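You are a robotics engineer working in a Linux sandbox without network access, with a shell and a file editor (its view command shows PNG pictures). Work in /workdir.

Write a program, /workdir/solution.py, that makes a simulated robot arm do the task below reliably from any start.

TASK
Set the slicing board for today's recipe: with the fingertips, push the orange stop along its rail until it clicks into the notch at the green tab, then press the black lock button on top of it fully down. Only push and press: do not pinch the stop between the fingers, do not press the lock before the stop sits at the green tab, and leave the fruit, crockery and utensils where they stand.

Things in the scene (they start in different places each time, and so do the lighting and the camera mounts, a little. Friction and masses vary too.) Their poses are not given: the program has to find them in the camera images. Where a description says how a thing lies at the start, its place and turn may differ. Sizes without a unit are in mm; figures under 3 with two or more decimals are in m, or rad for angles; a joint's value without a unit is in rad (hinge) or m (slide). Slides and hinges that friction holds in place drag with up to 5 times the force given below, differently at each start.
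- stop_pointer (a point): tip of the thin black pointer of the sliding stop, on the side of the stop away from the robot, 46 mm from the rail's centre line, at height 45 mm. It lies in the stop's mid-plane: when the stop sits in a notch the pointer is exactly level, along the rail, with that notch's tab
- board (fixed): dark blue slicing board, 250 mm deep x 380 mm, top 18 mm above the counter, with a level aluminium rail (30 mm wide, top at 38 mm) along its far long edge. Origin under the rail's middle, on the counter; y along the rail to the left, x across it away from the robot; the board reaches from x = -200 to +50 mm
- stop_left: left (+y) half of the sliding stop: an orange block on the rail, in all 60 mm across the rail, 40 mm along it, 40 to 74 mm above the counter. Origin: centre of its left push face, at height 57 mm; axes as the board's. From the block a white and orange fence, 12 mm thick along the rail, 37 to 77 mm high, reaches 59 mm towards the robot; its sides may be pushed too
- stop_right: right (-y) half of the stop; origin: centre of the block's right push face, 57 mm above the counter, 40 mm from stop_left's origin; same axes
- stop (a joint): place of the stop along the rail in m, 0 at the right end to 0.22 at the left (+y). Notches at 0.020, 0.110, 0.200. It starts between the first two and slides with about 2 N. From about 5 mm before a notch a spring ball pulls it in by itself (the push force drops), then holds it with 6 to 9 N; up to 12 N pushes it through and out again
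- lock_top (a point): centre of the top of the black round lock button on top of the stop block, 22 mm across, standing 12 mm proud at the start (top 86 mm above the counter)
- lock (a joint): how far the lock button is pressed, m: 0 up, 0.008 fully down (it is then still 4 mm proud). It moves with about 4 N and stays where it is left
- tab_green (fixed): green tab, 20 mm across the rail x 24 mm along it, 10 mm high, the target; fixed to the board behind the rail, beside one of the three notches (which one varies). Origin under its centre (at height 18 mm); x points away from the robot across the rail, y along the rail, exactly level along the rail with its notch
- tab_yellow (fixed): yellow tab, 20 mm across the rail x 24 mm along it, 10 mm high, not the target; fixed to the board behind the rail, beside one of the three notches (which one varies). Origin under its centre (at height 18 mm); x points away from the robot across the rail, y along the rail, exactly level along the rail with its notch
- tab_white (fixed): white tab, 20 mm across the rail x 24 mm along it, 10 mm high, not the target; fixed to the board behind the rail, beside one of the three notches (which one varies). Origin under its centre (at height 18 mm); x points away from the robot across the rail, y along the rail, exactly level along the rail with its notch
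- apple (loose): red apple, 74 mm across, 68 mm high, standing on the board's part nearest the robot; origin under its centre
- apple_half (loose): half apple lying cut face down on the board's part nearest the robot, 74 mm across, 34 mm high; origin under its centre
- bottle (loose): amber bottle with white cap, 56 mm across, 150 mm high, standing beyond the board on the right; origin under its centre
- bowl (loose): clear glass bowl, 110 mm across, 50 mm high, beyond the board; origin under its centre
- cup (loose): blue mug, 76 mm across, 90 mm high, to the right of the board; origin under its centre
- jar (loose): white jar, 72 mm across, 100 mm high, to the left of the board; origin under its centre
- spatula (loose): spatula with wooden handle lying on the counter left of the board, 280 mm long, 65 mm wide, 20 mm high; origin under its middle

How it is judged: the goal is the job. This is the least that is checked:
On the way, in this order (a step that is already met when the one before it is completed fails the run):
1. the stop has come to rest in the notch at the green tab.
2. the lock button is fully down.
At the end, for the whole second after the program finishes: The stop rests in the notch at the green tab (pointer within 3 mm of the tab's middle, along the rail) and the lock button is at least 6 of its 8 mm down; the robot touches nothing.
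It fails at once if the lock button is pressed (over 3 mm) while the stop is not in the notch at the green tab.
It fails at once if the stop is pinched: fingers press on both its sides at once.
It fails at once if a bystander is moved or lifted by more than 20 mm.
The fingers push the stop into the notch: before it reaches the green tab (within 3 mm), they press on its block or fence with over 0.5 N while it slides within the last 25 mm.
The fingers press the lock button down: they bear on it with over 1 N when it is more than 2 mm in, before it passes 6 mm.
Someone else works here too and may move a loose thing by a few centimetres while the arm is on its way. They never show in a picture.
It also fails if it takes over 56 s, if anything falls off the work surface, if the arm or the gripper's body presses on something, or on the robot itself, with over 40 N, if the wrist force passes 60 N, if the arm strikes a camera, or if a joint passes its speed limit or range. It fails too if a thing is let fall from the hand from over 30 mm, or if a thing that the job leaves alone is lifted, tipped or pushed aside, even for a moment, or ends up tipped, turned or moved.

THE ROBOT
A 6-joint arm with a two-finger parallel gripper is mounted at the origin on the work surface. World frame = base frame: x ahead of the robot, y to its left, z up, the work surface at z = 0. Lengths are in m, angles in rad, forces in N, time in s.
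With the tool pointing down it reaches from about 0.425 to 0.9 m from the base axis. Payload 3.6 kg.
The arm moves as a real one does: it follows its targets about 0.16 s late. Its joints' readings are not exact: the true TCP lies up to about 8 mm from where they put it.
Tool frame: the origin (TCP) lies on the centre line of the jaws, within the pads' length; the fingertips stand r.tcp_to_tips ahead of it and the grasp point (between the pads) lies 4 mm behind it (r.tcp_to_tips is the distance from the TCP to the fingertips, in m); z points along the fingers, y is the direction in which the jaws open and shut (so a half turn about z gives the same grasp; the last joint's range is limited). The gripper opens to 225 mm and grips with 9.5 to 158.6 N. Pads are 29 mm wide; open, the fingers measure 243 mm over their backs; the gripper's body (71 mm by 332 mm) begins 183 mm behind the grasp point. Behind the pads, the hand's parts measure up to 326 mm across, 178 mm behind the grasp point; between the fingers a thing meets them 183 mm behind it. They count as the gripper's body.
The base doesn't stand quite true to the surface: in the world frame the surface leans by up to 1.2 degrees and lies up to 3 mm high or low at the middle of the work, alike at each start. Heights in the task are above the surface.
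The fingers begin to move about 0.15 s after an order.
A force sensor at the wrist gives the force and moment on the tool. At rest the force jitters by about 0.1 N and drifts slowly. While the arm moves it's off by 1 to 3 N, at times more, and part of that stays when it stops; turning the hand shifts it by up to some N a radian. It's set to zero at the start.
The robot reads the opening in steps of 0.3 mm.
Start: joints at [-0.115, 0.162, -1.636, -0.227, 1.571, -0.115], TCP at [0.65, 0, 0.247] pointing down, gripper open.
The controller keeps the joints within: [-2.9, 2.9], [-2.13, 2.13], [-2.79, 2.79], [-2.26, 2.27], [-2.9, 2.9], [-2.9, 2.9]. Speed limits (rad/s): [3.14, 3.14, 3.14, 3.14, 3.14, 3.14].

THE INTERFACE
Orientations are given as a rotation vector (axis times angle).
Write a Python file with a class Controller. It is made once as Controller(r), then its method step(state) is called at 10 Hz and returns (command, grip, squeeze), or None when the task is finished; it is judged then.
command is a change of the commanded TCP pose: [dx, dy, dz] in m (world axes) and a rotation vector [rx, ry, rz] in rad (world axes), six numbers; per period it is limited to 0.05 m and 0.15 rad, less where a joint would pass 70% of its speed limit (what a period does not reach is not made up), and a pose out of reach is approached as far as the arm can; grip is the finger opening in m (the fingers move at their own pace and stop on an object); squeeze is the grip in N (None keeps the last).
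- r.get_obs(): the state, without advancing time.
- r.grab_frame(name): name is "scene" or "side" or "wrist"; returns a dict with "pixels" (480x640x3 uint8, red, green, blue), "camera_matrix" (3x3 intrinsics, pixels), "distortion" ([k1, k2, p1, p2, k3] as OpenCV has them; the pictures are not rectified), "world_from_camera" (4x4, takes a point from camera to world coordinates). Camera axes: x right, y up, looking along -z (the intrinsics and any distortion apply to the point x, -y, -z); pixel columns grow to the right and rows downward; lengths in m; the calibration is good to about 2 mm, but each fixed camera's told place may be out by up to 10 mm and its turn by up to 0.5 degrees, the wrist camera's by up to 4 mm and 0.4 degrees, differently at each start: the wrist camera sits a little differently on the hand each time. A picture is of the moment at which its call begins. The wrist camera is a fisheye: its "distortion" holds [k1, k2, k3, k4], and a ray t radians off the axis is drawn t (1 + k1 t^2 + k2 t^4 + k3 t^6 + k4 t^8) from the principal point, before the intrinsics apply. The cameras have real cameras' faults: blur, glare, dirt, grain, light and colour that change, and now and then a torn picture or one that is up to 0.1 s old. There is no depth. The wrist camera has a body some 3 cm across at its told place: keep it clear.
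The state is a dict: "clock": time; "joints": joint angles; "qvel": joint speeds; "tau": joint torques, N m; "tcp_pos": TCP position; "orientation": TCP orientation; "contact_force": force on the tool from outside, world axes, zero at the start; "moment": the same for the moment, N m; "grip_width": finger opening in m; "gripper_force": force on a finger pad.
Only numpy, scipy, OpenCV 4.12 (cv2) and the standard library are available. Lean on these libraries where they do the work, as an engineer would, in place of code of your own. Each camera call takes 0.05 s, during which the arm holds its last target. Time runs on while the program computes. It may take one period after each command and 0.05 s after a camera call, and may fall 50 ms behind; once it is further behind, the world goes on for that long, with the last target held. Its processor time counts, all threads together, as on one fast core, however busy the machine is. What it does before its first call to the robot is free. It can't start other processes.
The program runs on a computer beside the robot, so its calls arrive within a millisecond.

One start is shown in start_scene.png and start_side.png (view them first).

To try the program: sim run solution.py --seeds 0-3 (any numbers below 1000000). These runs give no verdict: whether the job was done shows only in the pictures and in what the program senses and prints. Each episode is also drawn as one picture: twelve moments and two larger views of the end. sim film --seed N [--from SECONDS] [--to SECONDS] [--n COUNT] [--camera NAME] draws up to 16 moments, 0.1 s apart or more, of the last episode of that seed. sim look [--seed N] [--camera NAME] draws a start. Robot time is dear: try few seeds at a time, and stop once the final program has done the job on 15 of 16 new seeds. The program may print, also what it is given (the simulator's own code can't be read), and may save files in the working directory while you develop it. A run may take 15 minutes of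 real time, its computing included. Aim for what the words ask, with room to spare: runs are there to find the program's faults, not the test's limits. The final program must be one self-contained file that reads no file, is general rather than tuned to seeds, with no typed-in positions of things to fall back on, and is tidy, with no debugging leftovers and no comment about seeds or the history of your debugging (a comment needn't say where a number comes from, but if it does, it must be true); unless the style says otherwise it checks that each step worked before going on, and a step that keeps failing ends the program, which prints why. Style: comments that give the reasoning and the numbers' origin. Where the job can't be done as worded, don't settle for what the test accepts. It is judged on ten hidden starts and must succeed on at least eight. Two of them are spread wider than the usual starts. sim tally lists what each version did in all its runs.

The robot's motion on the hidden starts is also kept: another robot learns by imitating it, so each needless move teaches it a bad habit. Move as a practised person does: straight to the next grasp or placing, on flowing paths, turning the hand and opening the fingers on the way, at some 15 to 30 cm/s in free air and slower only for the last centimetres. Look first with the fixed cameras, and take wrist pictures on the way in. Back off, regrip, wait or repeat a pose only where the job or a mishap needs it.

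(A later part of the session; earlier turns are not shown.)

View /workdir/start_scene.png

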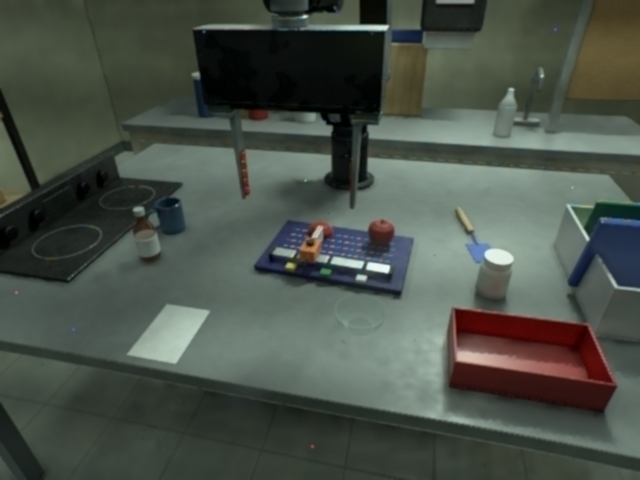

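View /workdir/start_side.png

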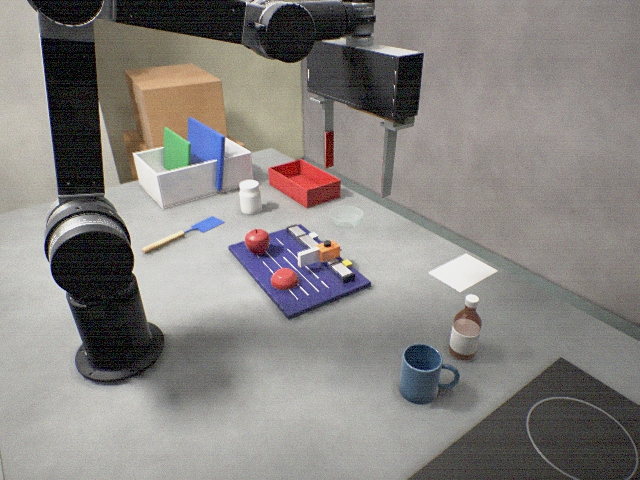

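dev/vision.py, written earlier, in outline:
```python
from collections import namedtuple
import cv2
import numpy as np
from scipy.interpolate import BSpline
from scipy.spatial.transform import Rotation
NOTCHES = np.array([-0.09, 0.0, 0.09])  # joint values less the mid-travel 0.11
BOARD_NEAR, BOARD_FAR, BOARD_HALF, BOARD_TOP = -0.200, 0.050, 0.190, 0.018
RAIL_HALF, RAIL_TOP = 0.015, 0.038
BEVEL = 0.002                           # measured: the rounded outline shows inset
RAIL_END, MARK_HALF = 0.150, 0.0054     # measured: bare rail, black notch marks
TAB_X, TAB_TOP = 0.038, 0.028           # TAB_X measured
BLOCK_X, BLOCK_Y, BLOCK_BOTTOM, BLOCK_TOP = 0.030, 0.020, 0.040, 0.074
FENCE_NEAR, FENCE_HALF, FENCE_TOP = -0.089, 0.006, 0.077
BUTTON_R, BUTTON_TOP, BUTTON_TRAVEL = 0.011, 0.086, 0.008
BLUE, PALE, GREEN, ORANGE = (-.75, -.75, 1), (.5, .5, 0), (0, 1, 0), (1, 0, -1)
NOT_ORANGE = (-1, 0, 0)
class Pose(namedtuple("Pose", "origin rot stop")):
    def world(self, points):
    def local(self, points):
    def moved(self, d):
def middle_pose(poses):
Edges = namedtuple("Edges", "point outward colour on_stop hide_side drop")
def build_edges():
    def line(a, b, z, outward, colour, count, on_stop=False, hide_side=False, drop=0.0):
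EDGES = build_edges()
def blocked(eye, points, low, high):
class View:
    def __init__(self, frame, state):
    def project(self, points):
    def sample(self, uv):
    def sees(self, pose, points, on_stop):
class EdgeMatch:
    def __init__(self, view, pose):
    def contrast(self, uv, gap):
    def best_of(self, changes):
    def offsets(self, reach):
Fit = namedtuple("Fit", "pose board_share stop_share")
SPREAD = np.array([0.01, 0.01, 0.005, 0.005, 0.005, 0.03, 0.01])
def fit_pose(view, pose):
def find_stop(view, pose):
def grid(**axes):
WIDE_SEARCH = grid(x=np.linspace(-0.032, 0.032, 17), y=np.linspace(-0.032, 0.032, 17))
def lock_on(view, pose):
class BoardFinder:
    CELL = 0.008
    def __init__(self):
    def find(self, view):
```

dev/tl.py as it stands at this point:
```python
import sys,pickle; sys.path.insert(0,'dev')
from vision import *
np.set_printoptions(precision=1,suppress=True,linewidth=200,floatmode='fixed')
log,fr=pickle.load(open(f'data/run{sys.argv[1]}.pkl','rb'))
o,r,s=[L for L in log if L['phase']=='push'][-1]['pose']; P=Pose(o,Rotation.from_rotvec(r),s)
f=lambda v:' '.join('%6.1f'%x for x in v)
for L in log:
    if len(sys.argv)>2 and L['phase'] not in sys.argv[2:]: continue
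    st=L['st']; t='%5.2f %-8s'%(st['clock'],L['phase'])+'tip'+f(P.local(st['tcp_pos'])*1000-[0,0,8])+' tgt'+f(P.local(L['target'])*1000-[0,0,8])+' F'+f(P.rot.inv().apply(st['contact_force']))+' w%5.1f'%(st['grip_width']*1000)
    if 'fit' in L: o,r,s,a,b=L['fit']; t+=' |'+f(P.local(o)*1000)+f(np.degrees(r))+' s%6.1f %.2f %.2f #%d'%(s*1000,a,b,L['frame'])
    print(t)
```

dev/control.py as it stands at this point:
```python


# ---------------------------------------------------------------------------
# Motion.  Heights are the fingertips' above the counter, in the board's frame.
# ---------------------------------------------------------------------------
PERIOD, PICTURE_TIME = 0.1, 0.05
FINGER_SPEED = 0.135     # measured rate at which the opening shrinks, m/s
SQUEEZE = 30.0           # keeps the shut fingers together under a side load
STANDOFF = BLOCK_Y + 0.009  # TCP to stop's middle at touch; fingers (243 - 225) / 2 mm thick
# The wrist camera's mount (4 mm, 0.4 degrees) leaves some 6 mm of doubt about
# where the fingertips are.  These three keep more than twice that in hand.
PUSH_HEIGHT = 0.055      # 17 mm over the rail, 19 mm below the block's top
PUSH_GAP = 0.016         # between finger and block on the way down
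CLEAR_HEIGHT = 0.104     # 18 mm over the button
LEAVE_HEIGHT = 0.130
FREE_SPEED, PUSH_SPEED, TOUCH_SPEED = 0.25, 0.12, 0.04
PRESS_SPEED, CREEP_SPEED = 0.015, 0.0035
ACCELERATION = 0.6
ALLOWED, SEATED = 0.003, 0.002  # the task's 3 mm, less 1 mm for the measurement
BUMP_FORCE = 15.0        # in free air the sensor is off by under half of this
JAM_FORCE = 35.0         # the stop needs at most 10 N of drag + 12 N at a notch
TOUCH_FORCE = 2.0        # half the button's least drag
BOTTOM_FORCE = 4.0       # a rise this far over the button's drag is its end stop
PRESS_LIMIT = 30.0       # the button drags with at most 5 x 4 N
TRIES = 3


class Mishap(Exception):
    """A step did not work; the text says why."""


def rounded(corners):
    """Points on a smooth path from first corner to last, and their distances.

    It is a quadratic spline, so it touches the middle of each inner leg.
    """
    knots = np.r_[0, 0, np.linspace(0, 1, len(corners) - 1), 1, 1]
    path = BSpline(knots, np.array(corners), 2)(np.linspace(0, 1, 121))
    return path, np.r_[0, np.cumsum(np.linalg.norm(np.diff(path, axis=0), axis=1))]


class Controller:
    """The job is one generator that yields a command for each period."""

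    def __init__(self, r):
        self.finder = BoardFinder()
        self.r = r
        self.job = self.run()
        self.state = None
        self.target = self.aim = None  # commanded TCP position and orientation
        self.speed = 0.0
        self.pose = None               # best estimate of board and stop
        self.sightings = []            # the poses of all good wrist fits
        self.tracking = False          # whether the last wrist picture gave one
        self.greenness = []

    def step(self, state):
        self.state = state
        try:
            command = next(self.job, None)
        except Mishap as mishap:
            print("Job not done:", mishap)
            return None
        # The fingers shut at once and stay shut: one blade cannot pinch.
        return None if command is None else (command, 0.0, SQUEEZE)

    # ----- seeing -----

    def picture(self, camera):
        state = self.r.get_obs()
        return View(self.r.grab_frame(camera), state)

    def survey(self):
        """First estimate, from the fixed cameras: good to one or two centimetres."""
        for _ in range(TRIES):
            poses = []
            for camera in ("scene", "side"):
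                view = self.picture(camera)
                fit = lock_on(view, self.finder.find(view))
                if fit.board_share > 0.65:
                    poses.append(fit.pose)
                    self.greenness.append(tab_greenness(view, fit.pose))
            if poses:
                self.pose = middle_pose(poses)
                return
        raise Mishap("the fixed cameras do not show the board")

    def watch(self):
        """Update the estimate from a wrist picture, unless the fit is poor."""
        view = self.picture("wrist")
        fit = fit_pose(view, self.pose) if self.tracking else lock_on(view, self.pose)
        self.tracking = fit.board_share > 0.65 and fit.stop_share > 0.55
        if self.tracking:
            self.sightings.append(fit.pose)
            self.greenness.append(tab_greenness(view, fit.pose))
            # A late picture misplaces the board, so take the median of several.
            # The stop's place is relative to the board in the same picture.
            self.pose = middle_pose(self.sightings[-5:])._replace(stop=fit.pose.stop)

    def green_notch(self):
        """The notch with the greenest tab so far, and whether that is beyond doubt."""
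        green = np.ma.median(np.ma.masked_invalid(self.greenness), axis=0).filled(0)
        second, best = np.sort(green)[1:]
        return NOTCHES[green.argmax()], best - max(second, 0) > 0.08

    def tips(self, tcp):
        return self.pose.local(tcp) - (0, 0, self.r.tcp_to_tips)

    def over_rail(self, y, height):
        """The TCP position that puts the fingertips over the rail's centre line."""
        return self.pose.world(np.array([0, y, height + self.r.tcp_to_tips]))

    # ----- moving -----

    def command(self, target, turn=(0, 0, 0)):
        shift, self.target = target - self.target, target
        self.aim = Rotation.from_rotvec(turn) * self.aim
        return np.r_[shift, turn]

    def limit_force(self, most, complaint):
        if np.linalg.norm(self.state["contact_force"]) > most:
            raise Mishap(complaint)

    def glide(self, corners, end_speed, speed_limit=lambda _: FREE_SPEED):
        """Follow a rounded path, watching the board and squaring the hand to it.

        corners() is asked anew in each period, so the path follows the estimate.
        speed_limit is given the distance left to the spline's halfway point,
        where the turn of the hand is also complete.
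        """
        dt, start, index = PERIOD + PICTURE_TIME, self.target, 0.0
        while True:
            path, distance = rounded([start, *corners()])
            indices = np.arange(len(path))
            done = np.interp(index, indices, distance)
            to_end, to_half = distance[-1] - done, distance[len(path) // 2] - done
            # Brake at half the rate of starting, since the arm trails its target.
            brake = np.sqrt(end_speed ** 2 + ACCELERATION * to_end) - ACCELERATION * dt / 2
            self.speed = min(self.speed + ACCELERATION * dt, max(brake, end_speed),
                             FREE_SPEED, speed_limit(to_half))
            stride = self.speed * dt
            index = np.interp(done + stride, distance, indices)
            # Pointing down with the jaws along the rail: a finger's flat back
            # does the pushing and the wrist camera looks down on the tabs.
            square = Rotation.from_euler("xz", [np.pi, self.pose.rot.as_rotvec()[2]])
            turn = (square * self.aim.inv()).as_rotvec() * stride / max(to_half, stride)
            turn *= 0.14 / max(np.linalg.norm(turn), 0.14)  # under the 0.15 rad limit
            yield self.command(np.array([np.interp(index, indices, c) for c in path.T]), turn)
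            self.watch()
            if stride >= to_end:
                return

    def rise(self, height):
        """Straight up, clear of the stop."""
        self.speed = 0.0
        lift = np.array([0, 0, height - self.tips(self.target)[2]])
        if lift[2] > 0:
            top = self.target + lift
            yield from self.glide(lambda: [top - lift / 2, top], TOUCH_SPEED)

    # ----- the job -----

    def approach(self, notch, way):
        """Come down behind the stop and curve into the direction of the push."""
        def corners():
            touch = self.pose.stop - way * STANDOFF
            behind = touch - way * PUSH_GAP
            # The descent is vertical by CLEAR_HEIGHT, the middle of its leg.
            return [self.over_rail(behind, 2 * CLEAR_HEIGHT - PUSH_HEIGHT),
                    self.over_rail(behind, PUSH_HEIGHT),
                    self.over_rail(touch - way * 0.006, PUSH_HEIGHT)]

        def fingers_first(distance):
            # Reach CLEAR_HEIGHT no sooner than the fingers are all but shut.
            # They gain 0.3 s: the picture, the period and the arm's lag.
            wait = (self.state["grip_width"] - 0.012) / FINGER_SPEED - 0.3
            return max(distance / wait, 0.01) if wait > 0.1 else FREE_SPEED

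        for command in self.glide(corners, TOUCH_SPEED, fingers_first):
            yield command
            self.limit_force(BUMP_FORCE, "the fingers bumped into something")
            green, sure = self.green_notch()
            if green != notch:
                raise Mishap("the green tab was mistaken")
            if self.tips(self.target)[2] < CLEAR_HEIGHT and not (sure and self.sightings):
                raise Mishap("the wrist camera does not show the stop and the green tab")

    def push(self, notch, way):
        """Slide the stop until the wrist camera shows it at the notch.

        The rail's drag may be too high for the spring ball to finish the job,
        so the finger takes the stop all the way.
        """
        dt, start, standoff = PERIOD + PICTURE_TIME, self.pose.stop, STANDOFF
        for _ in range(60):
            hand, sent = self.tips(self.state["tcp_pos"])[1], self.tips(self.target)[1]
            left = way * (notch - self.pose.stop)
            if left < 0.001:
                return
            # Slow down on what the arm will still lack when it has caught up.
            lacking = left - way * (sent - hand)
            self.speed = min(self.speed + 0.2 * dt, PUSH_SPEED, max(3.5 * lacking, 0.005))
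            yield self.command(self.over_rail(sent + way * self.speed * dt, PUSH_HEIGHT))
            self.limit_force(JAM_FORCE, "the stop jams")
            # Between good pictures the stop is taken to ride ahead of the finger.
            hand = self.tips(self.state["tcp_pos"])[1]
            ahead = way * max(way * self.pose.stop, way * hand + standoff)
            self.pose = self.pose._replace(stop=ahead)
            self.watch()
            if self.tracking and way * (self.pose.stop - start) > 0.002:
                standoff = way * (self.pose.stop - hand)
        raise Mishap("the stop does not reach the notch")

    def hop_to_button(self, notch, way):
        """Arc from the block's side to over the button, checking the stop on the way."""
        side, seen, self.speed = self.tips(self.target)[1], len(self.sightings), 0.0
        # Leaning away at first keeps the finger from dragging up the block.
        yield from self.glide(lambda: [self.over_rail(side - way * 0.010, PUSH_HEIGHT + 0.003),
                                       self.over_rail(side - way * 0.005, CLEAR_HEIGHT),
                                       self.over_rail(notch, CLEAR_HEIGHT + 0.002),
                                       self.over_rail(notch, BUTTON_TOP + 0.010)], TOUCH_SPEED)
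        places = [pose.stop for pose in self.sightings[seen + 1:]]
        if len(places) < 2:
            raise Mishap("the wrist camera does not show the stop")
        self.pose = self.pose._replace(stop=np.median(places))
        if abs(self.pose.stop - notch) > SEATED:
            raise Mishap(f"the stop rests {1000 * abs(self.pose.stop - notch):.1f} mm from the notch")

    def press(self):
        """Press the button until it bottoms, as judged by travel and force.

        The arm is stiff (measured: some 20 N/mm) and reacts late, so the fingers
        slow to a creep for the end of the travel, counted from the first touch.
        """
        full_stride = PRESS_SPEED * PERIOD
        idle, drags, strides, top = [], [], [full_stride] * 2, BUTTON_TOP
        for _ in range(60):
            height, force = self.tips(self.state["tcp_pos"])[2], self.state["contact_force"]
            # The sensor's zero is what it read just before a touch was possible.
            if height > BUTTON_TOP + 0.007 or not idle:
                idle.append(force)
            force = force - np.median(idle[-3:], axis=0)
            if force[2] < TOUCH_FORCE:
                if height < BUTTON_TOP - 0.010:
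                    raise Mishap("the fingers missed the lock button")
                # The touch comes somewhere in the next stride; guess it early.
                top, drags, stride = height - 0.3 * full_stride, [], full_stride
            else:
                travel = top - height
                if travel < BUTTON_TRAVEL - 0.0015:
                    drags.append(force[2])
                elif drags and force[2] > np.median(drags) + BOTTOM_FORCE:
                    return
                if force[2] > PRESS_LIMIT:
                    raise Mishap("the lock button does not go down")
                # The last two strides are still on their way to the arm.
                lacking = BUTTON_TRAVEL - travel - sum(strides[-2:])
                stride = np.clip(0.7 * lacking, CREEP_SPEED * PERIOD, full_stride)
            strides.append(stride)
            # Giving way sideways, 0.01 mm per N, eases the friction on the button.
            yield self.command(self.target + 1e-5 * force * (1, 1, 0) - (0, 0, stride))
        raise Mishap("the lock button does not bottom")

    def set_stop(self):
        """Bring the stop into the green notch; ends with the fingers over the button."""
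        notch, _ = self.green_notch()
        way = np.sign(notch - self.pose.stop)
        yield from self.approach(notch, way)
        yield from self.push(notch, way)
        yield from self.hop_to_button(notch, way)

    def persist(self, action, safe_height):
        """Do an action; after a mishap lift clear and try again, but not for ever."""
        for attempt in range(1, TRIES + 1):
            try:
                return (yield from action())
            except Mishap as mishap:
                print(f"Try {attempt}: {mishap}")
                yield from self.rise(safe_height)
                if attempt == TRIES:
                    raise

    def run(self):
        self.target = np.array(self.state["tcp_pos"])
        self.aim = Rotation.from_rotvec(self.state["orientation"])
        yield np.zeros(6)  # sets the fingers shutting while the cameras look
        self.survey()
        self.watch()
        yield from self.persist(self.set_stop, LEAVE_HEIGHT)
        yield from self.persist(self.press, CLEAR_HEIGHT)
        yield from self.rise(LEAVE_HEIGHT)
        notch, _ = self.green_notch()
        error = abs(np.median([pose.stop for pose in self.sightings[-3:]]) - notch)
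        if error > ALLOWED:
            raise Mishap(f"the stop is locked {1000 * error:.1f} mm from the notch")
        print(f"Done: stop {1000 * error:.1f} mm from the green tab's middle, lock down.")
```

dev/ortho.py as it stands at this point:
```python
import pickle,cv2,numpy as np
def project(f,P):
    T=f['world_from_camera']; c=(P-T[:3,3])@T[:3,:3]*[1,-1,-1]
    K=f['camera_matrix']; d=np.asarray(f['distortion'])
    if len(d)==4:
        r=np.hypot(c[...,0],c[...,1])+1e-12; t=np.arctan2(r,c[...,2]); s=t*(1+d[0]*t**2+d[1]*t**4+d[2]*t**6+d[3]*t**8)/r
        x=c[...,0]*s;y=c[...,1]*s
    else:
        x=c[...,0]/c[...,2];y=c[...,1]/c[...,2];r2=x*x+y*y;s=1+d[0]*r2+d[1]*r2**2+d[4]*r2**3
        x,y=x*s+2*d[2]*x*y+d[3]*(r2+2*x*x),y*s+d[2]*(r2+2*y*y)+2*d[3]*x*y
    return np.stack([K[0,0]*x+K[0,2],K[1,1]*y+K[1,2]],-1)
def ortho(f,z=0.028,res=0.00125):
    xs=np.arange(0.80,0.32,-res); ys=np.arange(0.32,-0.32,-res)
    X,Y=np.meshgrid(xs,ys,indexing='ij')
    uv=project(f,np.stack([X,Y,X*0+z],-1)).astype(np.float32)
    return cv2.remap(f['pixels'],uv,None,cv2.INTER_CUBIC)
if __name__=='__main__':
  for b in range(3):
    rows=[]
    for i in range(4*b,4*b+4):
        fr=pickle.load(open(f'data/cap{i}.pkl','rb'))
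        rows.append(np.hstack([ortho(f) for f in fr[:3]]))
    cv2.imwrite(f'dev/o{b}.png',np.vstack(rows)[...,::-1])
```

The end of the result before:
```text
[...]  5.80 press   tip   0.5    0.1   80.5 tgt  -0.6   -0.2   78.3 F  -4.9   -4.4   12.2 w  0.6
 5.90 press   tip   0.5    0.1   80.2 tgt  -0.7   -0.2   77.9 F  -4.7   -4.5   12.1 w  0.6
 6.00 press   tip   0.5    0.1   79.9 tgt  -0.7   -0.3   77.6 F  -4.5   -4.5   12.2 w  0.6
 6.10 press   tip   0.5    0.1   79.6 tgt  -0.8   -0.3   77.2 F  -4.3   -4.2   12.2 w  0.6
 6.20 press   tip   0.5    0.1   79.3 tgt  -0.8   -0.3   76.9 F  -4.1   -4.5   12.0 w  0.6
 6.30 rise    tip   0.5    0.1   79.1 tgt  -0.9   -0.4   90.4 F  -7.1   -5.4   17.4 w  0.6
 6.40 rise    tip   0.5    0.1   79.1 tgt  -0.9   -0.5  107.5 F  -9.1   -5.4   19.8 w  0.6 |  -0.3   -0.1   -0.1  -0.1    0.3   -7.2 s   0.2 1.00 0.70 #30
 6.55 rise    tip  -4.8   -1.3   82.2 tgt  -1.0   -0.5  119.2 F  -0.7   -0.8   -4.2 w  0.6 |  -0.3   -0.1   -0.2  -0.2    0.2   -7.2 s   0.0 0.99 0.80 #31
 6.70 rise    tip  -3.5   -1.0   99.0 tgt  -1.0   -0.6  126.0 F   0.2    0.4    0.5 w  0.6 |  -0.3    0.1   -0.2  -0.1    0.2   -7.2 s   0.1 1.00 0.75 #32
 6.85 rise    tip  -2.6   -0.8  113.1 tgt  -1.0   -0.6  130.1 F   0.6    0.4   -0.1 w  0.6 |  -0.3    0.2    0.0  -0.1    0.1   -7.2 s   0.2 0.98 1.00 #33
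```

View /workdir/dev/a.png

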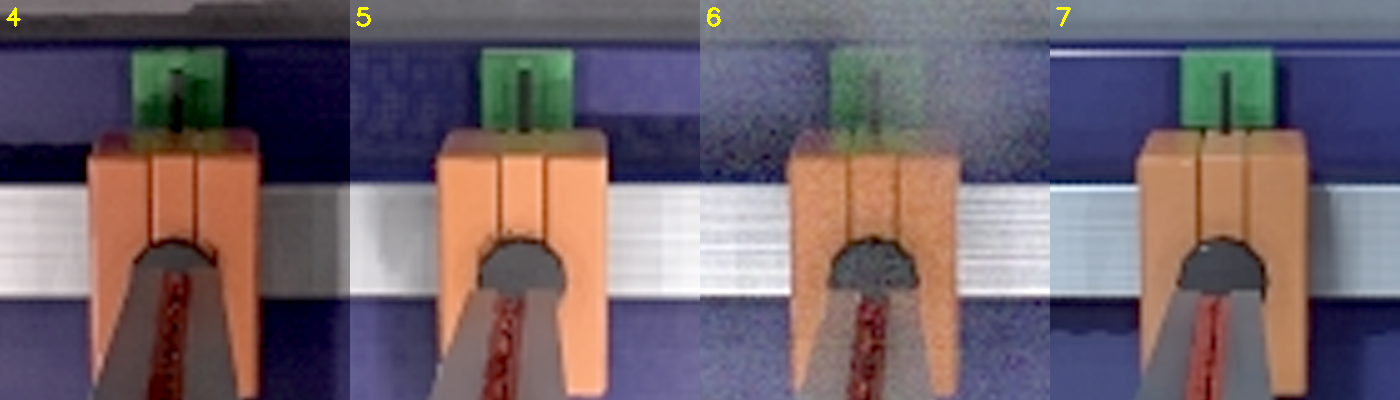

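```bash
cd /workdir; python3 - <<'E'
s=open('dev/control.py').read()
a=s.index("        full_stride = PRESS_SPEED"); b=s.index('        raise Mishap("the lock button does not bottom")')
s=s[:a]+'''        full_stride = PRESS_SPEED * PERIOD
        idle, strides, give = [], [full_stride] * 2, np.zeros(3)
        for _ in range(70):
            height, force = self.tips(self.state["tcp_pos"])[2], self.state["contact_force"]
            # The sensor's zero is what it read just before a touch was possible.
            if height > BUTTON_TOP + 0.007 or not idle:
                idle.append(force)
            force = force - np.median(idle[-3:], axis=0)
            touching = force[2] > TOUCH_FORCE
            if not touching and len(self.button_drags) < 3:
                if height < BUTTON_TOP - 0.008:
                    raise Mishap("the fingers missed the lock button")
                # The touch comes somewhere in the next stride; guess it early.
                self.button_top, self.button_drags = height - 0.3 * full_stride, []
            to_go = BUTTON_TRAVEL - (self.button_top - height)
            if to_go > 0.0015:
                if touching:
                    self.button_drags.append(force[2])
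            elif self.button_drags and force[2] > np.median(self.button_drags) + BOTTOM_FORCE:
                return
            if force[2] > PRESS_LIMIT:
                raise Mishap("the lock button does not go down")
            # The last two strides are still on their way to the arm.
            lacking = to_go - sum(strides[-2:])
            strides.append(np.clip(0.7 * lacking, CREEP_SPEED * PERIOD, full_stride))
            # Giving way sideways, 0.01 mm per N, eases the friction on the button.
            give += 1e-5 * force * (1, 1, 0)
            lower = self.tips(self.target)[2] - strides[-1]
            yield self.command(self.over_rail(self.pose.stop, lower) + give)
'''+s[b:]
s=s.replace("        self.greenness = []\n","""        self.greenness = []            # per picture, how green each tab is
        # Kept between tries, so that a half-pressed button is not hit at speed.
        self.button_top, self.button_drags = BUTTON_TOP, []
""")
open('dev/control.py','w').write(s)
E
cat > dev/stress.py <<'E'
import sys,pickle; sys.path.insert(0,'dev')
from vision import *
rng=np.random.default_rng(0); bf=BoardFinder()
def degrade(f,mode):
    f=dict(f); im=f['pixels'].astype(np.float32)
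    if mode==1: im=im*0.35+rng.normal(0,3,im.shape)
    if mode==2: im=im*0.55+100
    if mode==3: im=cv2.GaussianBlur(im,(0,0),1.5)*rng.uniform(.8,1.2,3)
    f['pixels']=im.clip(0,255).astype(np.uint8); return f
sets=[pickle.load(open(f'data/cap{i}.pkl','rb'))[:3] for i in range(12)]
for mode in range(4):
  ok=rej=wrong=0; fx=[0,0,0]; gw=0; marg=[]; gd=[]
  for fr in sets:
    ps=[lock_on(v,bf.find(v)).pose for v in [View(f,f['state']) for f in fr[:2]]]
    w0=View(fr[2],fr[2]['state']); ref=lock_on(w0,middle_pose(ps)).pose; g0=np.nanargmax(tab_greenness(w0,ref))
    gd.append(np.abs(ref.local(middle_pose(ps).origin)))
    G=[]
    for f,p in zip(fr[:2],ps):
        v=View(degrade(f,mode),f['state']); F=lock_on(v,bf.find(v))
        k=1 if F.board_share<=.65 else 0 if np.linalg.norm(F.pose.origin-p.origin)<.02 and abs(F.pose.stop-p.stop)<.01 else 2; fx[k]+=1
        if k!=1: G.append(tab_greenness(v,F.pose))
    w=View(degrade(fr[2],mode),fr[2]['state']); G.append(tab_greenness(w,ref))
    g=np.ma.median(np.ma.masked_invalid(G),axis=0).filled(0); gw+=g.argmax()!=g0; marg.append(g.max()-max(np.sort(g)[1],0))
    for _ in range(15):
        d=rng.uniform(-1,1,7)*[.03,.03,.012,.015,.015,.03,.01]
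        F=lock_on(w,ref.moved(d))
        if F.board_share<=.65 or F.stop_share<=.55: rej+=1
        elif np.linalg.norm(F.pose.origin-ref.origin)<.005 and abs(F.pose.stop-ref.stop)<.002: ok+=1
        else: wrong+=1; print('  wrong',(F.pose.origin-ref.origin).round(4),round(F.pose.stop-ref.stop,4),round(F.board_share,2),round(F.stop_share,2))
  print('mode',mode,'wrist ok/rej/wrong',ok,rej,wrong,'fixed',fx,'green wrong',gw,'min margin %.2f'%min(marg),'guess err',np.max(gd,0).round(3))
E
OMP_NUM_THREADS=1 python3 dev/stress.py
cat > dev/inj.py <<'E'


_D = Controller
class Controller(_D):
    n=0; m=0
    def push(s, notch, way):
        s.n+=1
        yield from super().push(notch + (way*0.014 if s.n==1 else 0), way)
    def press(s):
        s.m+=1
        for c in super().press():
            yield c
            if s.m==1 and len(s.button_drags)>=4: raise Mishap('injected')
E
cat dev/vision.py dev/control.py dev/inj.py dev/log.py > dev/t.py; sim run dev/t.py --seeds 9 ; python3 dev/tl.py 8
```

```text
mode 0 wrist ok/rej/wrong 178 2 0 fixed [24, 0, 0] green wrong 0 min margin 0.26 guess err [0.016 0.011 0.012]
mode 1 wrist ok/rej/wrong 180 0 0 fixed [23, 1, 0] green wrong 0 min margin 0.22 guess err [0.016 0.011 0.012]
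mode 2 wrist ok/rej/wrong 180 0 0 fixed [22, 2, 0] green wrong 0 min margin 0.06 guess err [0.016 0.011 0.012]
mode 3 wrist ok/rej/wrong 178 2 0 fixed [18, 1, 5] green wrong 0 min margin 0.07 guess err [0.016 0.011 0.012]
seed 9: ran (15.35 s)
  peaks (forces smoothed over 0.04 s; joint_speed as a share of its limit): {'wrist_N': 28.07, 'joint_speed': 0.2}
  printed:
    Try 1: the stop rests 14.2 mm from the notch
    Try 1: injected
    Done: stop 0.3 mm from the green tab's middle, lock down.
    saved run 8
seed 9 drawn, picture: /workdir/pics/film_21_9.png
1 run
 0.00 run     tip 102.8  -47.7  238.6 tgt 102.8  -47.7  238.6 F   0.0    0.0    0.0 w224.8
 0.10 approachtip 102.8  -47.7  238.6 tgt  93.3  -42.5  230.6 F   0.1   -0.1    0.2 w224.8 |  -0.4    0.9   -0.7  -0.4   -0.3   10.0 s -37.2 0.91 1.00 #2
 0.35 approachtip 102.5  -47.6  238.2 tgt  77.4  -33.9  216.6 F   2.9   -0.8    3.6 w203.6 |  -0.4    0.9   -0.8  -0.4   -0.2   10.0 s -37.2 0.95 1.00 #3
 0.50 approachtip  94.3  -44.5  230.5 tgt  62.0  -25.5  202.1 F   2.0   -2.0    1.9 w183.6 |  -0.5    0.9   -1.2  -0.4   -0.2    9.9 s -37.3 0.93 0.94 #4
 0.65 approachtip  80.0  -36.7  218.0 tgt  47.0  -17.3  186.8 F   1.3   -0.2    2.2 w163.3 |  -0.7    1.0   -1.8  -0.4   -0.2    9.9 s -37.3 0.94 0.94 #5
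 0.80 approachtip  64.7  -28.3  203.7 tgt  32.7   -9.5  170.6 F   0.6    0.1    1.2 w143.0 |  -0.4    0.9   -1.3  -0.4   -0.3    9.8 s -37.2 0.86 0.96 #6
 0.95 approachtip  49.7  -20.0  188.6 tgt  19.6   -2.1  153.4 F   1.3   -0.2    1.3 w122.7 |  -0.5    0.8   -0.7  -0.4   -0.2    9.9 s -37.0 0.90 0.98 #7
 1.10 approachtip  35.3  -12.2  172.6 tgt   8.3    4.0  134.5 F   0.4   -0.5    1.5 w102.4 |  -0.4    0.7   -0.4  -0.3   -0.2    9.9 s -37.0 0.95 1.00 #8
 1.25 approachtip  22.1   -4.8  155.5 tgt   0.7    7.8  113.5 F   0.1    0.1    1.1 w 82.4 |  -0.5    0.7   -1.2  -0.3   -0.1    9.9 s -37.2 0.94 0.92 #9
 1.40 approachtip  10.6    1.5  137.0 tgt  -0.4    8.3   90.6 F  -0.1    0.3   -0.1 w 62.1 |  -0.5    0.5   -1.3  -0.3   -0.2    9.9 s -36.8 0.96 0.40 #10
 1.55 approachtip   4.0    5.2  120.2 tgt  -0.4    7.6   73.4 F  -1.0    0.2    2.4 w 41.8 |  -0.6    0.6   -1.3  -0.3   -0.2    9.9 s -36.7 0.97 0.95 #11
 1.70 approachtip   1.4    6.4   98.4 tgt  -0.4    5.2   61.8 F  -0.7    0.2    0.9 w 21.4 |  -0.7    0.3   -1.7  -0.2   -0.1    9.9 s -36.8 0.96 0.81 #12
 1.85 approachtip   1.0    6.6   80.4 tgt  -0.5    2.2   55.6 F  -0.4   -0.5   -0.0 w  2.9 |  -0.7    0.3   -1.8  -0.3   -0.1    9.9 s -36.7 0.97 0.79 #13
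 2.00 approachtip   1.2    6.4   67.7 tgt  -0.6   -1.5   53.3 F   0.3    0.5   -0.0 w  0.6 |  -0.8    0.1   -1.8  -0.2   -0.0    9.9 s -36.6 0.97 0.79 #14
 2.15 push    tip   0.5    3.5   59.1 tgt  -0.6  -12.0   53.2 F   0.1    0.5   -0.3 w  0.6 |  -0.8    0.1   -2.0  -0.2    0.0    9.9 s -36.6 0.97 0.76 #15
 2.30 push    tip   0.1   -1.1   55.1 tgt  -0.6  -27.0   53.1 F  -0.4    1.7   -0.4 w  0.6 |  -0.8    0.1   -1.9  -0.2    0.1    9.9 s -36.6 0.97 0.64 #16
 2.45 push    tip  -0.6   -9.4   53.6 tgt  -0.6  -45.0   53.0 F   4.1    9.8    8.4 w  0.6 |  -0.8    0.1   -1.8  -0.2    0.1    9.9 s -40.6 0.97 0.70 #17
 2.60 push    tip  -3.1  -22.1   51.4 tgt  -0.6  -59.5   52.9 F   3.9   10.6    6.6 w  0.6 |  -0.8    0.2   -1.8  -0.2    0.1    9.9 s -53.5 0.96 0.73 #18
 2.75 push    tip  -3.0  -39.1   51.3 tgt  -0.5  -66.4   52.9 F  -1.7    8.9    9.2 w  0.6 |  -0.7    0.2   -1.4  -0.2    0.2    9.9 s -70.5 0.96 0.73 #19
 2.90 push    tip  -2.7  -53.9   51.2 tgt  -0.5  -69.6   52.9 F  -3.8    6.8    6.4 w  0.6 |  -0.6    0.3   -1.3  -0.3    0.2    9.9 s -85.5 0.96 0.76 #20
 3.05 push    tip  -2.7  -62.2   51.1 tgt  -0.4  -72.6   53.3 F  -5.1    8.1    7.9 w  0.6 |  -0.6    0.3   -1.3  -0.3    0.2    9.9 s -90.9 0.96 0.77 #21
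 3.20 push    tip  -2.6  -66.4   51.2 tgt  -0.3  -73.3   53.4 F  -4.2    7.1    5.9 w  0.6 |  -0.6    0.2   -1.2  -0.3    0.2    9.9 s -98.0 0.96 0.80 #22
 3.35 push    tip  -2.7  -69.3   51.2 tgt  -0.2  -74.1   53.5 F  -2.2    6.4    1.7 w  0.6 |  -0.6    0.3   -1.2  -0.3    0.3    9.9 s-101.0 0.96 0.77 #23
 3.50 push    tip  -2.7  -70.5   51.3 tgt  -0.1  -74.8   53.5 F  -1.5    6.7    0.4 w  0.6 |  -0.6    0.2   -1.1  -0.3    0.2    9.9 s-102.1 0.96 0.77 #24
 3.65 push    tip  -2.7  -71.3   51.3 tgt  -0.1  -75.6   53.6 F  -1.4    7.0    0.2 w  0.6 |  -0.6    0.2   -1.2  -0.4    0.3   10.0 s-102.9 0.96 0.77 #25
 3.80 hop_to_btip  -2.7  -72.0   51.3 tgt  -0.0  -68.2   64.1 F  -1.8    6.7   -0.0 w  0.6 |  -0.6    0.3   -1.3  -0.4    0.3   10.0 s-103.8 0.97 0.80 #26
 3.95 hop_to_btip  -2.8  -72.5   51.3 tgt   0.1  -69.0   86.2 F   3.4    4.1   -0.7 w  0.6 |  -0.6    0.3   -1.3  -0.4    0.3   10.0 s-104.2 0.97 0.71 #27
 4.10 hop_to_btip  -3.5  -69.9   58.5 tgt   0.3  -75.4  101.4 F  -0.2    0.4   -3.6 w  0.6 |  -0.5    0.3   -0.7  -0.2    0.4    9.9 s-103.9 0.95 0.76 #28
 4.25 hop_to_btip  -1.6  -70.1   78.6 tgt   0.3  -85.8  103.0 F   0.1    0.0    0.3 w  0.6 |  -0.5    0.4   -1.2  -0.4    0.3    9.9 s-104.2 0.93 0.77 #29
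 4.40 hop_to_btip  -0.5  -73.2   94.4 tgt   0.4  -89.5   98.3 F   0.0    2.0    1.7 w  0.6 |  -0.4    0.6   -1.1  -0.4    0.2   10.0 s-104.2 0.94 0.79 #30
 4.55 hop_to_btip  -0.1  -82.7  100.1 tgt   0.3  -89.7   94.8 F   0.6   -0.6    0.5 w  0.6 |  -0.3    0.7   -0.8  -0.4    0.2    9.9 s-104.3 0.93 0.94 #31
 4.70 rise    tip  -0.5  -87.6  100.4 tgt   0.4  -89.8  108.3 F  -1.1   -0.4   -0.4 w  0.6 |  -0.2    0.6   -0.7  -0.4    0.2    9.9 s-104.2 0.93 0.89 #32
 4.85 rise    tip   2.2  -90.0  100.1 tgt   0.4  -89.9  119.4 F  -0.5    0.2    0.2 w  0.6 |  -0.2    0.6   -0.7  -0.5    0.1    9.9 s-104.2 0.94 0.85 #33
 5.00 rise    tip  -0.1  -89.5  104.1 tgt   0.4  -89.9  125.5 F  -0.0   -0.1   -2.0 w  0.6 |  -0.1    0.6   -0.2  -0.4    0.2    9.9 s-104.1 0.94 0.87 #34
 5.15 rise    tip   0.6  -89.9  116.2 tgt   0.4  -89.9  129.1 F  -0.0   -0.3    0.9 w  0.6 |  -0.2    0.6   -0.7  -0.5    0.1    9.9 s-104.2 0.94 0.92 #35
 5.30 approachtip   0.8  -90.0  124.2 tgt   0.4 -108.5  135.0 F   0.3   -0.2    0.2 w  0.6 |  -0.1    0.6   -0.4  -0.5    0.0    9.9 s-104.0 0.92 0.96 #36
 5.45 approachtip   0.6  -91.3  128.8 tgt   0.4 -139.8  130.6 F   0.3    4.2   -0.6 w  0.6 |   0.0    0.7   -0.3  -0.5   -0.0    9.9 s-104.1 0.93 0.92 #37
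 5.60 approachtip   1.2 -107.3  135.5 tgt   0.2 -148.8  105.9 F  -1.9    4.8    1.9 w  0.6 |   0.2    0.9    0.2  -0.5   -0.1    9.9 s-104.5 0.91 0.75 #38
 5.75 approachtip   0.4 -133.7  133.1 tgt   0.2 -148.5   85.0 F  -4.8    0.0    0.3 w  0.6 |   0.6    0.6    0.9  -0.4   -0.1    9.9 s-104.7 0.88 0.92 #39
 5.90 approachtip   4.0 -148.9  116.6 tgt   0.2 -146.8   70.2 F   0.0   -1.3    1.8 w  0.6 |   0.7    0.1    1.5  -0.5   -0.1    9.9 s-104.5 0.83 0.89 #40
 6.05 approachtip   3.8 -150.9   95.2 tgt   0.6 -144.5   61.3 F   0.3   -0.1   -0.2 w  0.6 |   0.6   -0.1    1.3  -0.5   -0.1    9.9 s-104.6 0.96 0.91 #41
 6.20 approachtip   3.6 -150.7   79.3 tgt   0.5 -141.6   56.8 F   0.1    0.1   -0.3 w  0.6 |   0.4   -0.2    1.2  -0.4   -0.1    9.9 s-104.7 0.98 0.88 #42
 6.35 approachtip   1.9 -148.6   66.8 tgt   0.5 -139.9   56.3 F  -0.5   -0.5   -0.7 w  0.6 |   0.4   -0.3    1.0  -0.4   -0.1    9.9 s-104.8 0.97 0.88 #43
 6.50 push    tip   1.0 -144.2   59.7 tgt   0.5 -134.3   56.3 F   0.6    0.4   -0.4 w  0.6 |   0.3   -0.3    0.8  -0.4   -0.1    9.9 s-104.9 0.97 0.85 #44
 6.65 push    tip   0.9 -140.9   57.6 tgt   0.5 -129.9   56.0 F  -0.4   -0.4    0.6 w  0.6 |   0.2   -0.2    0.7  -0.4   -0.1    9.9 s-104.9 0.96 0.85 #45
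 6.80 push    tip   0.4 -135.3   55.6 tgt   0.3 -124.9   55.9 F  -0.1   -0.3    0.0 w  0.6 |   0.2   -0.2    0.5  -0.4   -0.1    9.9 s-105.0 0.98 0.92 #46
 6.95 push    tip   0.0 -131.4   54.3 tgt   0.3 -120.5   55.7 F  -0.5   -8.2    5.0 w  0.6 |   0.1   -0.1    0.3  -0.4   -0.1   10.0 s-104.8 0.96 0.96 #47
 7.10 push    tip  -0.0 -127.3   54.4 tgt   0.2 -118.5   55.5 F  -0.2   -7.6    3.6 w  0.6 |   0.1   -0.1    0.3  -0.4   -0.2   10.0 s-100.6 0.97 0.96 #48
 7.25 push    tip  -0.0 -123.0   54.3 tgt   0.2 -117.5   55.4 F  -1.5   -6.6    5.5 w  0.6 |   0.0   -0.0    0.1  -0.4   -0.2   10.0 s -96.4 0.98 0.96 #49
 7.40 push    tip  -0.0 -120.5   54.2 tgt   0.2 -116.8   55.3 F  -0.1   -4.8    5.4 w  0.6 |   0.0    0.0    0.0  -0.4   -0.2   10.0 s -93.8 0.98 0.96 #50
 7.55 push    tip  -0.1 -119.0   54.0 tgt   0.1 -116.0   55.1 F   3.2   -3.8    1.2 w  0.6 |  -0.0    0.0   -0.1  -0.4   -0.2   10.0 s -92.3 0.98 0.96 #51
 7.70 push    tip  -0.5 -117.8   54.3 tgt  -0.0 -115.3   55.0 F   1.7   -3.1   -1.9 w  0.6 |   0.0    0.0   -0.1  -0.4   -0.2   10.0 s -91.1 0.97 1.00 #52
 7.85 hop_to_btip  -0.7 -117.2   54.6 tgt  -0.0 -122.7   65.4 F   4.9   -8.8   -7.1 w  0.6 |   0.0    0.0   -0.0  -0.4   -0.2    9.9 s -90.6 0.97 0.91 #53
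 8.00 hop_to_btip  -0.6 -117.1   55.2 tgt  -0.0 -121.2   89.4 F  -2.1   -6.2   -7.5 w  0.6 |  -0.0    0.1   -0.1  -0.4   -0.2    9.9 s -90.4 0.98 1.00 #54
 8.15 hop_to_btip  -2.4 -117.2   61.7 tgt  -0.0 -110.6  103.6 F  -0.0   -0.4   -4.3 w  0.6 |   0.0    0.1   -0.3  -0.4   -0.2    9.9 s -90.6 0.89 0.96 #55
 8.30 hop_to_btip  -1.5 -118.0   82.6 tgt  -0.0  -97.9  104.6 F   0.6   -2.4    0.8 w  0.6 |   0.2    0.2   -0.1  -0.4   -0.2    9.9 s -90.5 0.94 1.00 #56
 8.45 hop_to_btip  -1.8 -111.3   98.0 tgt  -0.0  -91.3  100.8 F  -0.1   -1.9    1.2 w  0.6 |   0.3    0.9    0.9  -0.2   -0.2    9.7 s -89.5 0.73 0.52 #57
 8.60 hop_to_btip  -0.4 -100.2  103.2 tgt  -0.0  -90.0   95.9 F  -0.8    0.5    0.6 w  0.6 |   0.2    0.4   -0.0  -0.5   -0.3    9.9 s -90.2 0.94 0.55 #58
 8.75 press   tip   1.3  -93.5  103.3 tgt  -0.0  -90.5   94.4 F  -0.2    0.5    0.4 w  0.6 |   0.1    0.5   -0.5  -0.4   -0.2    9.9 s -90.0 0.95 0.45 #59
 8.90 press   tip   2.1  -91.4  101.6 tgt  -0.0  -90.5   92.9 F   0.5    0.3    0.8 w  0.6
 9.00 press   tip   1.5  -91.0   98.9 tgt  -0.0  -90.5   91.4 F  -0.1    0.0    0.2 w  0.6
 9.10 press   tip   1.0  -90.8   96.1 tgt  -0.0  -90.5   89.9 F  -0.3    0.1   -0.1 w  0.6
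 9.20 press   tip   0.7  -90.6   93.7 tgt  -0.0  -90.5   88.4 F  -0.0   -0.0    0.2 w  0.6
 9.30 press   tip   0.5  -90.6   91.6 tgt  -0.0  -90.5   86.9 F  -0.1   -0.1    0.1 w  0.6
 9.40 press   tip   0.4  -90.5   89.8 tgt  -0.0  -90.5   85.4 F  -0.0   -0.0    0.0 w  0.6
 9.50 press   tip   0.4  -90.5   88.1 tgt  -0.0  -90.5   83.9 F  -0.3   -0.3    0.0 w  0.6
 9.60 press   tip   0.3  -90.4   86.6 tgt  -0.0  -90.5   82.4 F  -0.2   -0.0    0.2 w  0.6
 9.70 press   tip   0.3  -90.4   85.0 tgt  -0.0  -90.5   80.9 F   0.1    0.0    0.3 w  0.6
 9.80 press   tip   0.3  -90.4   83.5 tgt  -0.0  -90.5   79.4 F   0.1   -0.2    0.4 w  0.6
 9.90 press   tip   0.4  -90.5   82.3 tgt  -0.1  -90.5   77.9 F  -6.3    1.2    9.7 w  0.6
10.00 press   tip   0.4  -90.5   80.8 tgt  -0.1  -90.5   76.4 F  -6.4    1.1    9.2 w  0.6
10.10 press   tip   0.4  -90.5   79.4 tgt  -0.2  -90.5   75.4 F  -6.6    0.5    9.4 w  0.6
10.20 press   tip   0.4  -90.5   78.0 tgt  -0.3  -90.5   75.1 F  -6.2    0.1    9.3 w  0.6
10.30 rise    tip   0.4  -90.5   76.9 tgt  -0.2  -90.6   88.6 F  -5.8   -0.5    9.0 w  0.6
10.40 rise    tip   0.4  -90.5   76.6 tgt  -0.2  -90.6   97.4 F  -3.9   -0.9    5.5 w  0.6 |  -0.3    0.4   -0.8  -0.4   -0.2    9.9 s -89.9 0.96 0.70 #60
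10.55 rise    tip  -3.6  -88.6   80.6 tgt  -0.2  -90.7  103.4 F  -0.7    0.4   -1.7 w  0.6 |  -0.1    0.4   -0.7  -0.4   -0.2    9.9 s -89.9 0.95 0.70 #61
10.70 rise    tip  -1.4  -89.7   93.0 tgt  -0.2  -90.7  103.9 F   0.1   -0.1    0.2 w  0.6 |  -0.0    0.5   -0.6  -0.4   -0.2    9.9 s -89.8 0.94 0.70 #62
10.85 press   tip  -0.3  -90.3  101.3 tgt  -0.1  -89.4  102.4 F   0.1   -0.3    1.6 w  0.6 |   0.1    0.5   -0.6  -0.4   -0.2    9.9 s -89.8 0.95 0.75 #63
11.00 press   tip  -0.0  -90.4  103.6 tgt  -0.1  -89.4  100.9 F   0.2   -0.2    0.6 w  0.6
11.10 press   tip  -0.0  -90.4  103.6 tgt  -0.1  -89.4   99.4 F  -0.1    0.0    0.1 w  0.6
11.20 press   tip   0.0  -90.4  103.6 tgt  -0.2  -89.4   97.9 F  -0.8    0.1   -1.4 w  0.6
11.30 press   tip   2.3  -91.4  105.2 tgt  -0.2  -89.4   96.4 F  -0.2   -0.1    0.3 w  0.6
11.40 press   tip   2.9  -91.3  104.0 tgt  -0.1  -89.4   94.9 F   0.2   -0.4    0.6 w  0.6
11.50 press   tip   1.7  -90.5  100.6 tgt  -0.1  -89.4   93.4 F  -0.3   -0.4    0.2 w  0.6
11.60 press   tip   1.0  -90.0   97.8 tgt  -0.1  -89.4   91.9 F  -0.5   -0.4    0.1 w  0.6
11.70 press   tip   0.6  -89.7   95.4 tgt  -0.1  -89.4   90.4 F  -0.2   -0.2   -0.2 w  0.6
11.80 press   tip   0.4  -89.6   93.5 tgt  -0.1  -89.4   88.9 F  -0.2    0.3    0.1 w  0.6
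11.90 press   tip   0.3  -89.5   91.7 tgt  -0.1  -89.4   87.4 F  -0.2   -0.2    0.2 w  0.6
12.00 press   tip   0.2  -89.5   90.1 tgt  -0.1  -89.4   85.9 F   0.0   -0.3    0.5 w  0.6
12.10 press   tip   0.2  -89.4   88.6 tgt  -0.1  -89.4   84.4 F  -0.1   -0.0    0.3 w  0.6
12.20 press   tip   0.2  -89.4   87.0 tgt  -0.1  -89.4   82.9 F  -0.1   -0.1    0.2 w  0.6
12.30 press   tip   0.2  -89.4   85.5 tgt  -0.1  -89.4   81.4 F   0.0   -0.1    0.3 w  0.6
12.40 press   tip   0.2  -89.4   84.0 tgt  -0.1  -89.4   79.9 F   0.0    0.0    0.3 w  0.6
12.50 press   tip   0.2  -89.4   82.5 tgt  -0.1  -89.4   78.4 F  -0.1   -0.1    0.2 w  0.6
12.60 press   tip   0.2  -89.4   81.0 tgt  -0.1  -89.4   76.9 F   0.1   -0.1   -0.0 w  0.6
12.70 press   tip   0.2  -89.4   79.5 tgt  -0.1  -89.4   75.6 F  -0.0   -0.3    0.3 w  0.6
12.80 press   tip   0.2  -89.4   78.0 tgt  -0.1  -89.4   75.2 F  -0.5   -0.0    0.1 w  0.6
12.90 press   tip   0.2  -89.4   76.7 tgt  -0.1  -89.4   74.8 F  -0.2   -0.2    0.3 w  0.6
13.00 press   tip   0.2  -89.4   76.2 tgt  -0.2  -89.3   74.3 F  -6.3    1.9    9.2 w  0.6
13.10 press   tip   0.3  -89.4   75.7 tgt  -0.2  -89.3   73.9 F  -6.2    2.0    9.0 w  0.6
13.20 press   tip   0.2  -89.4   75.3 tgt  -0.3  -89.3   73.6 F  -7.0    1.9   11.5 w  0.6
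13.30 rise    tip   0.3  -89.5   75.2 tgt  -0.3  -89.4   87.1 F -13.9    3.1   21.0 w  0.6
13.40 rise    tip   0.4  -89.5   75.2 tgt  -0.2  -89.5  105.0 F -16.2    3.4   23.4 w  0.6 |  -0.2    0.4   -0.8  -0.4   -0.2    9.9 s -90.0 0.96 0.70 #64
13.55 rise    tip  -3.9  -87.6   79.2 tgt  -0.2  -89.6  117.4 F  -0.6    0.5   -3.2 w  0.6 |  -0.1    0.4   -0.7  -0.4   -0.2    9.9 s -90.1 0.94 0.65 #65
13.70 rise    tip  -2.7  -88.2   96.1 tgt  -0.2  -89.7  124.7 F   0.5    0.0    0.2 w  0.6 |   0.1    0.4    2.5  -0.4   -0.2    9.9 s -90.0 0.95 0.70 #66
13.85 rise    tip  -2.4  -88.4  109.7 tgt  -0.1  -89.7  129.4 F   0.2   -0.1   -0.2 w  0.6 |   0.2    0.6   -0.4  -0.4   -0.3    9.9 s -89.7 0.95 0.85 #67
14.00 run     tip  -1.0  -89.1  120.8 tgt  -0.1  -89.7  129.4 F  -0.0   -0.1    0.8 w  0.6 |   0.2    0.7   -0.4  -0.4   -0.3    9.9 s -89.7 0.94 0.95 #68
```

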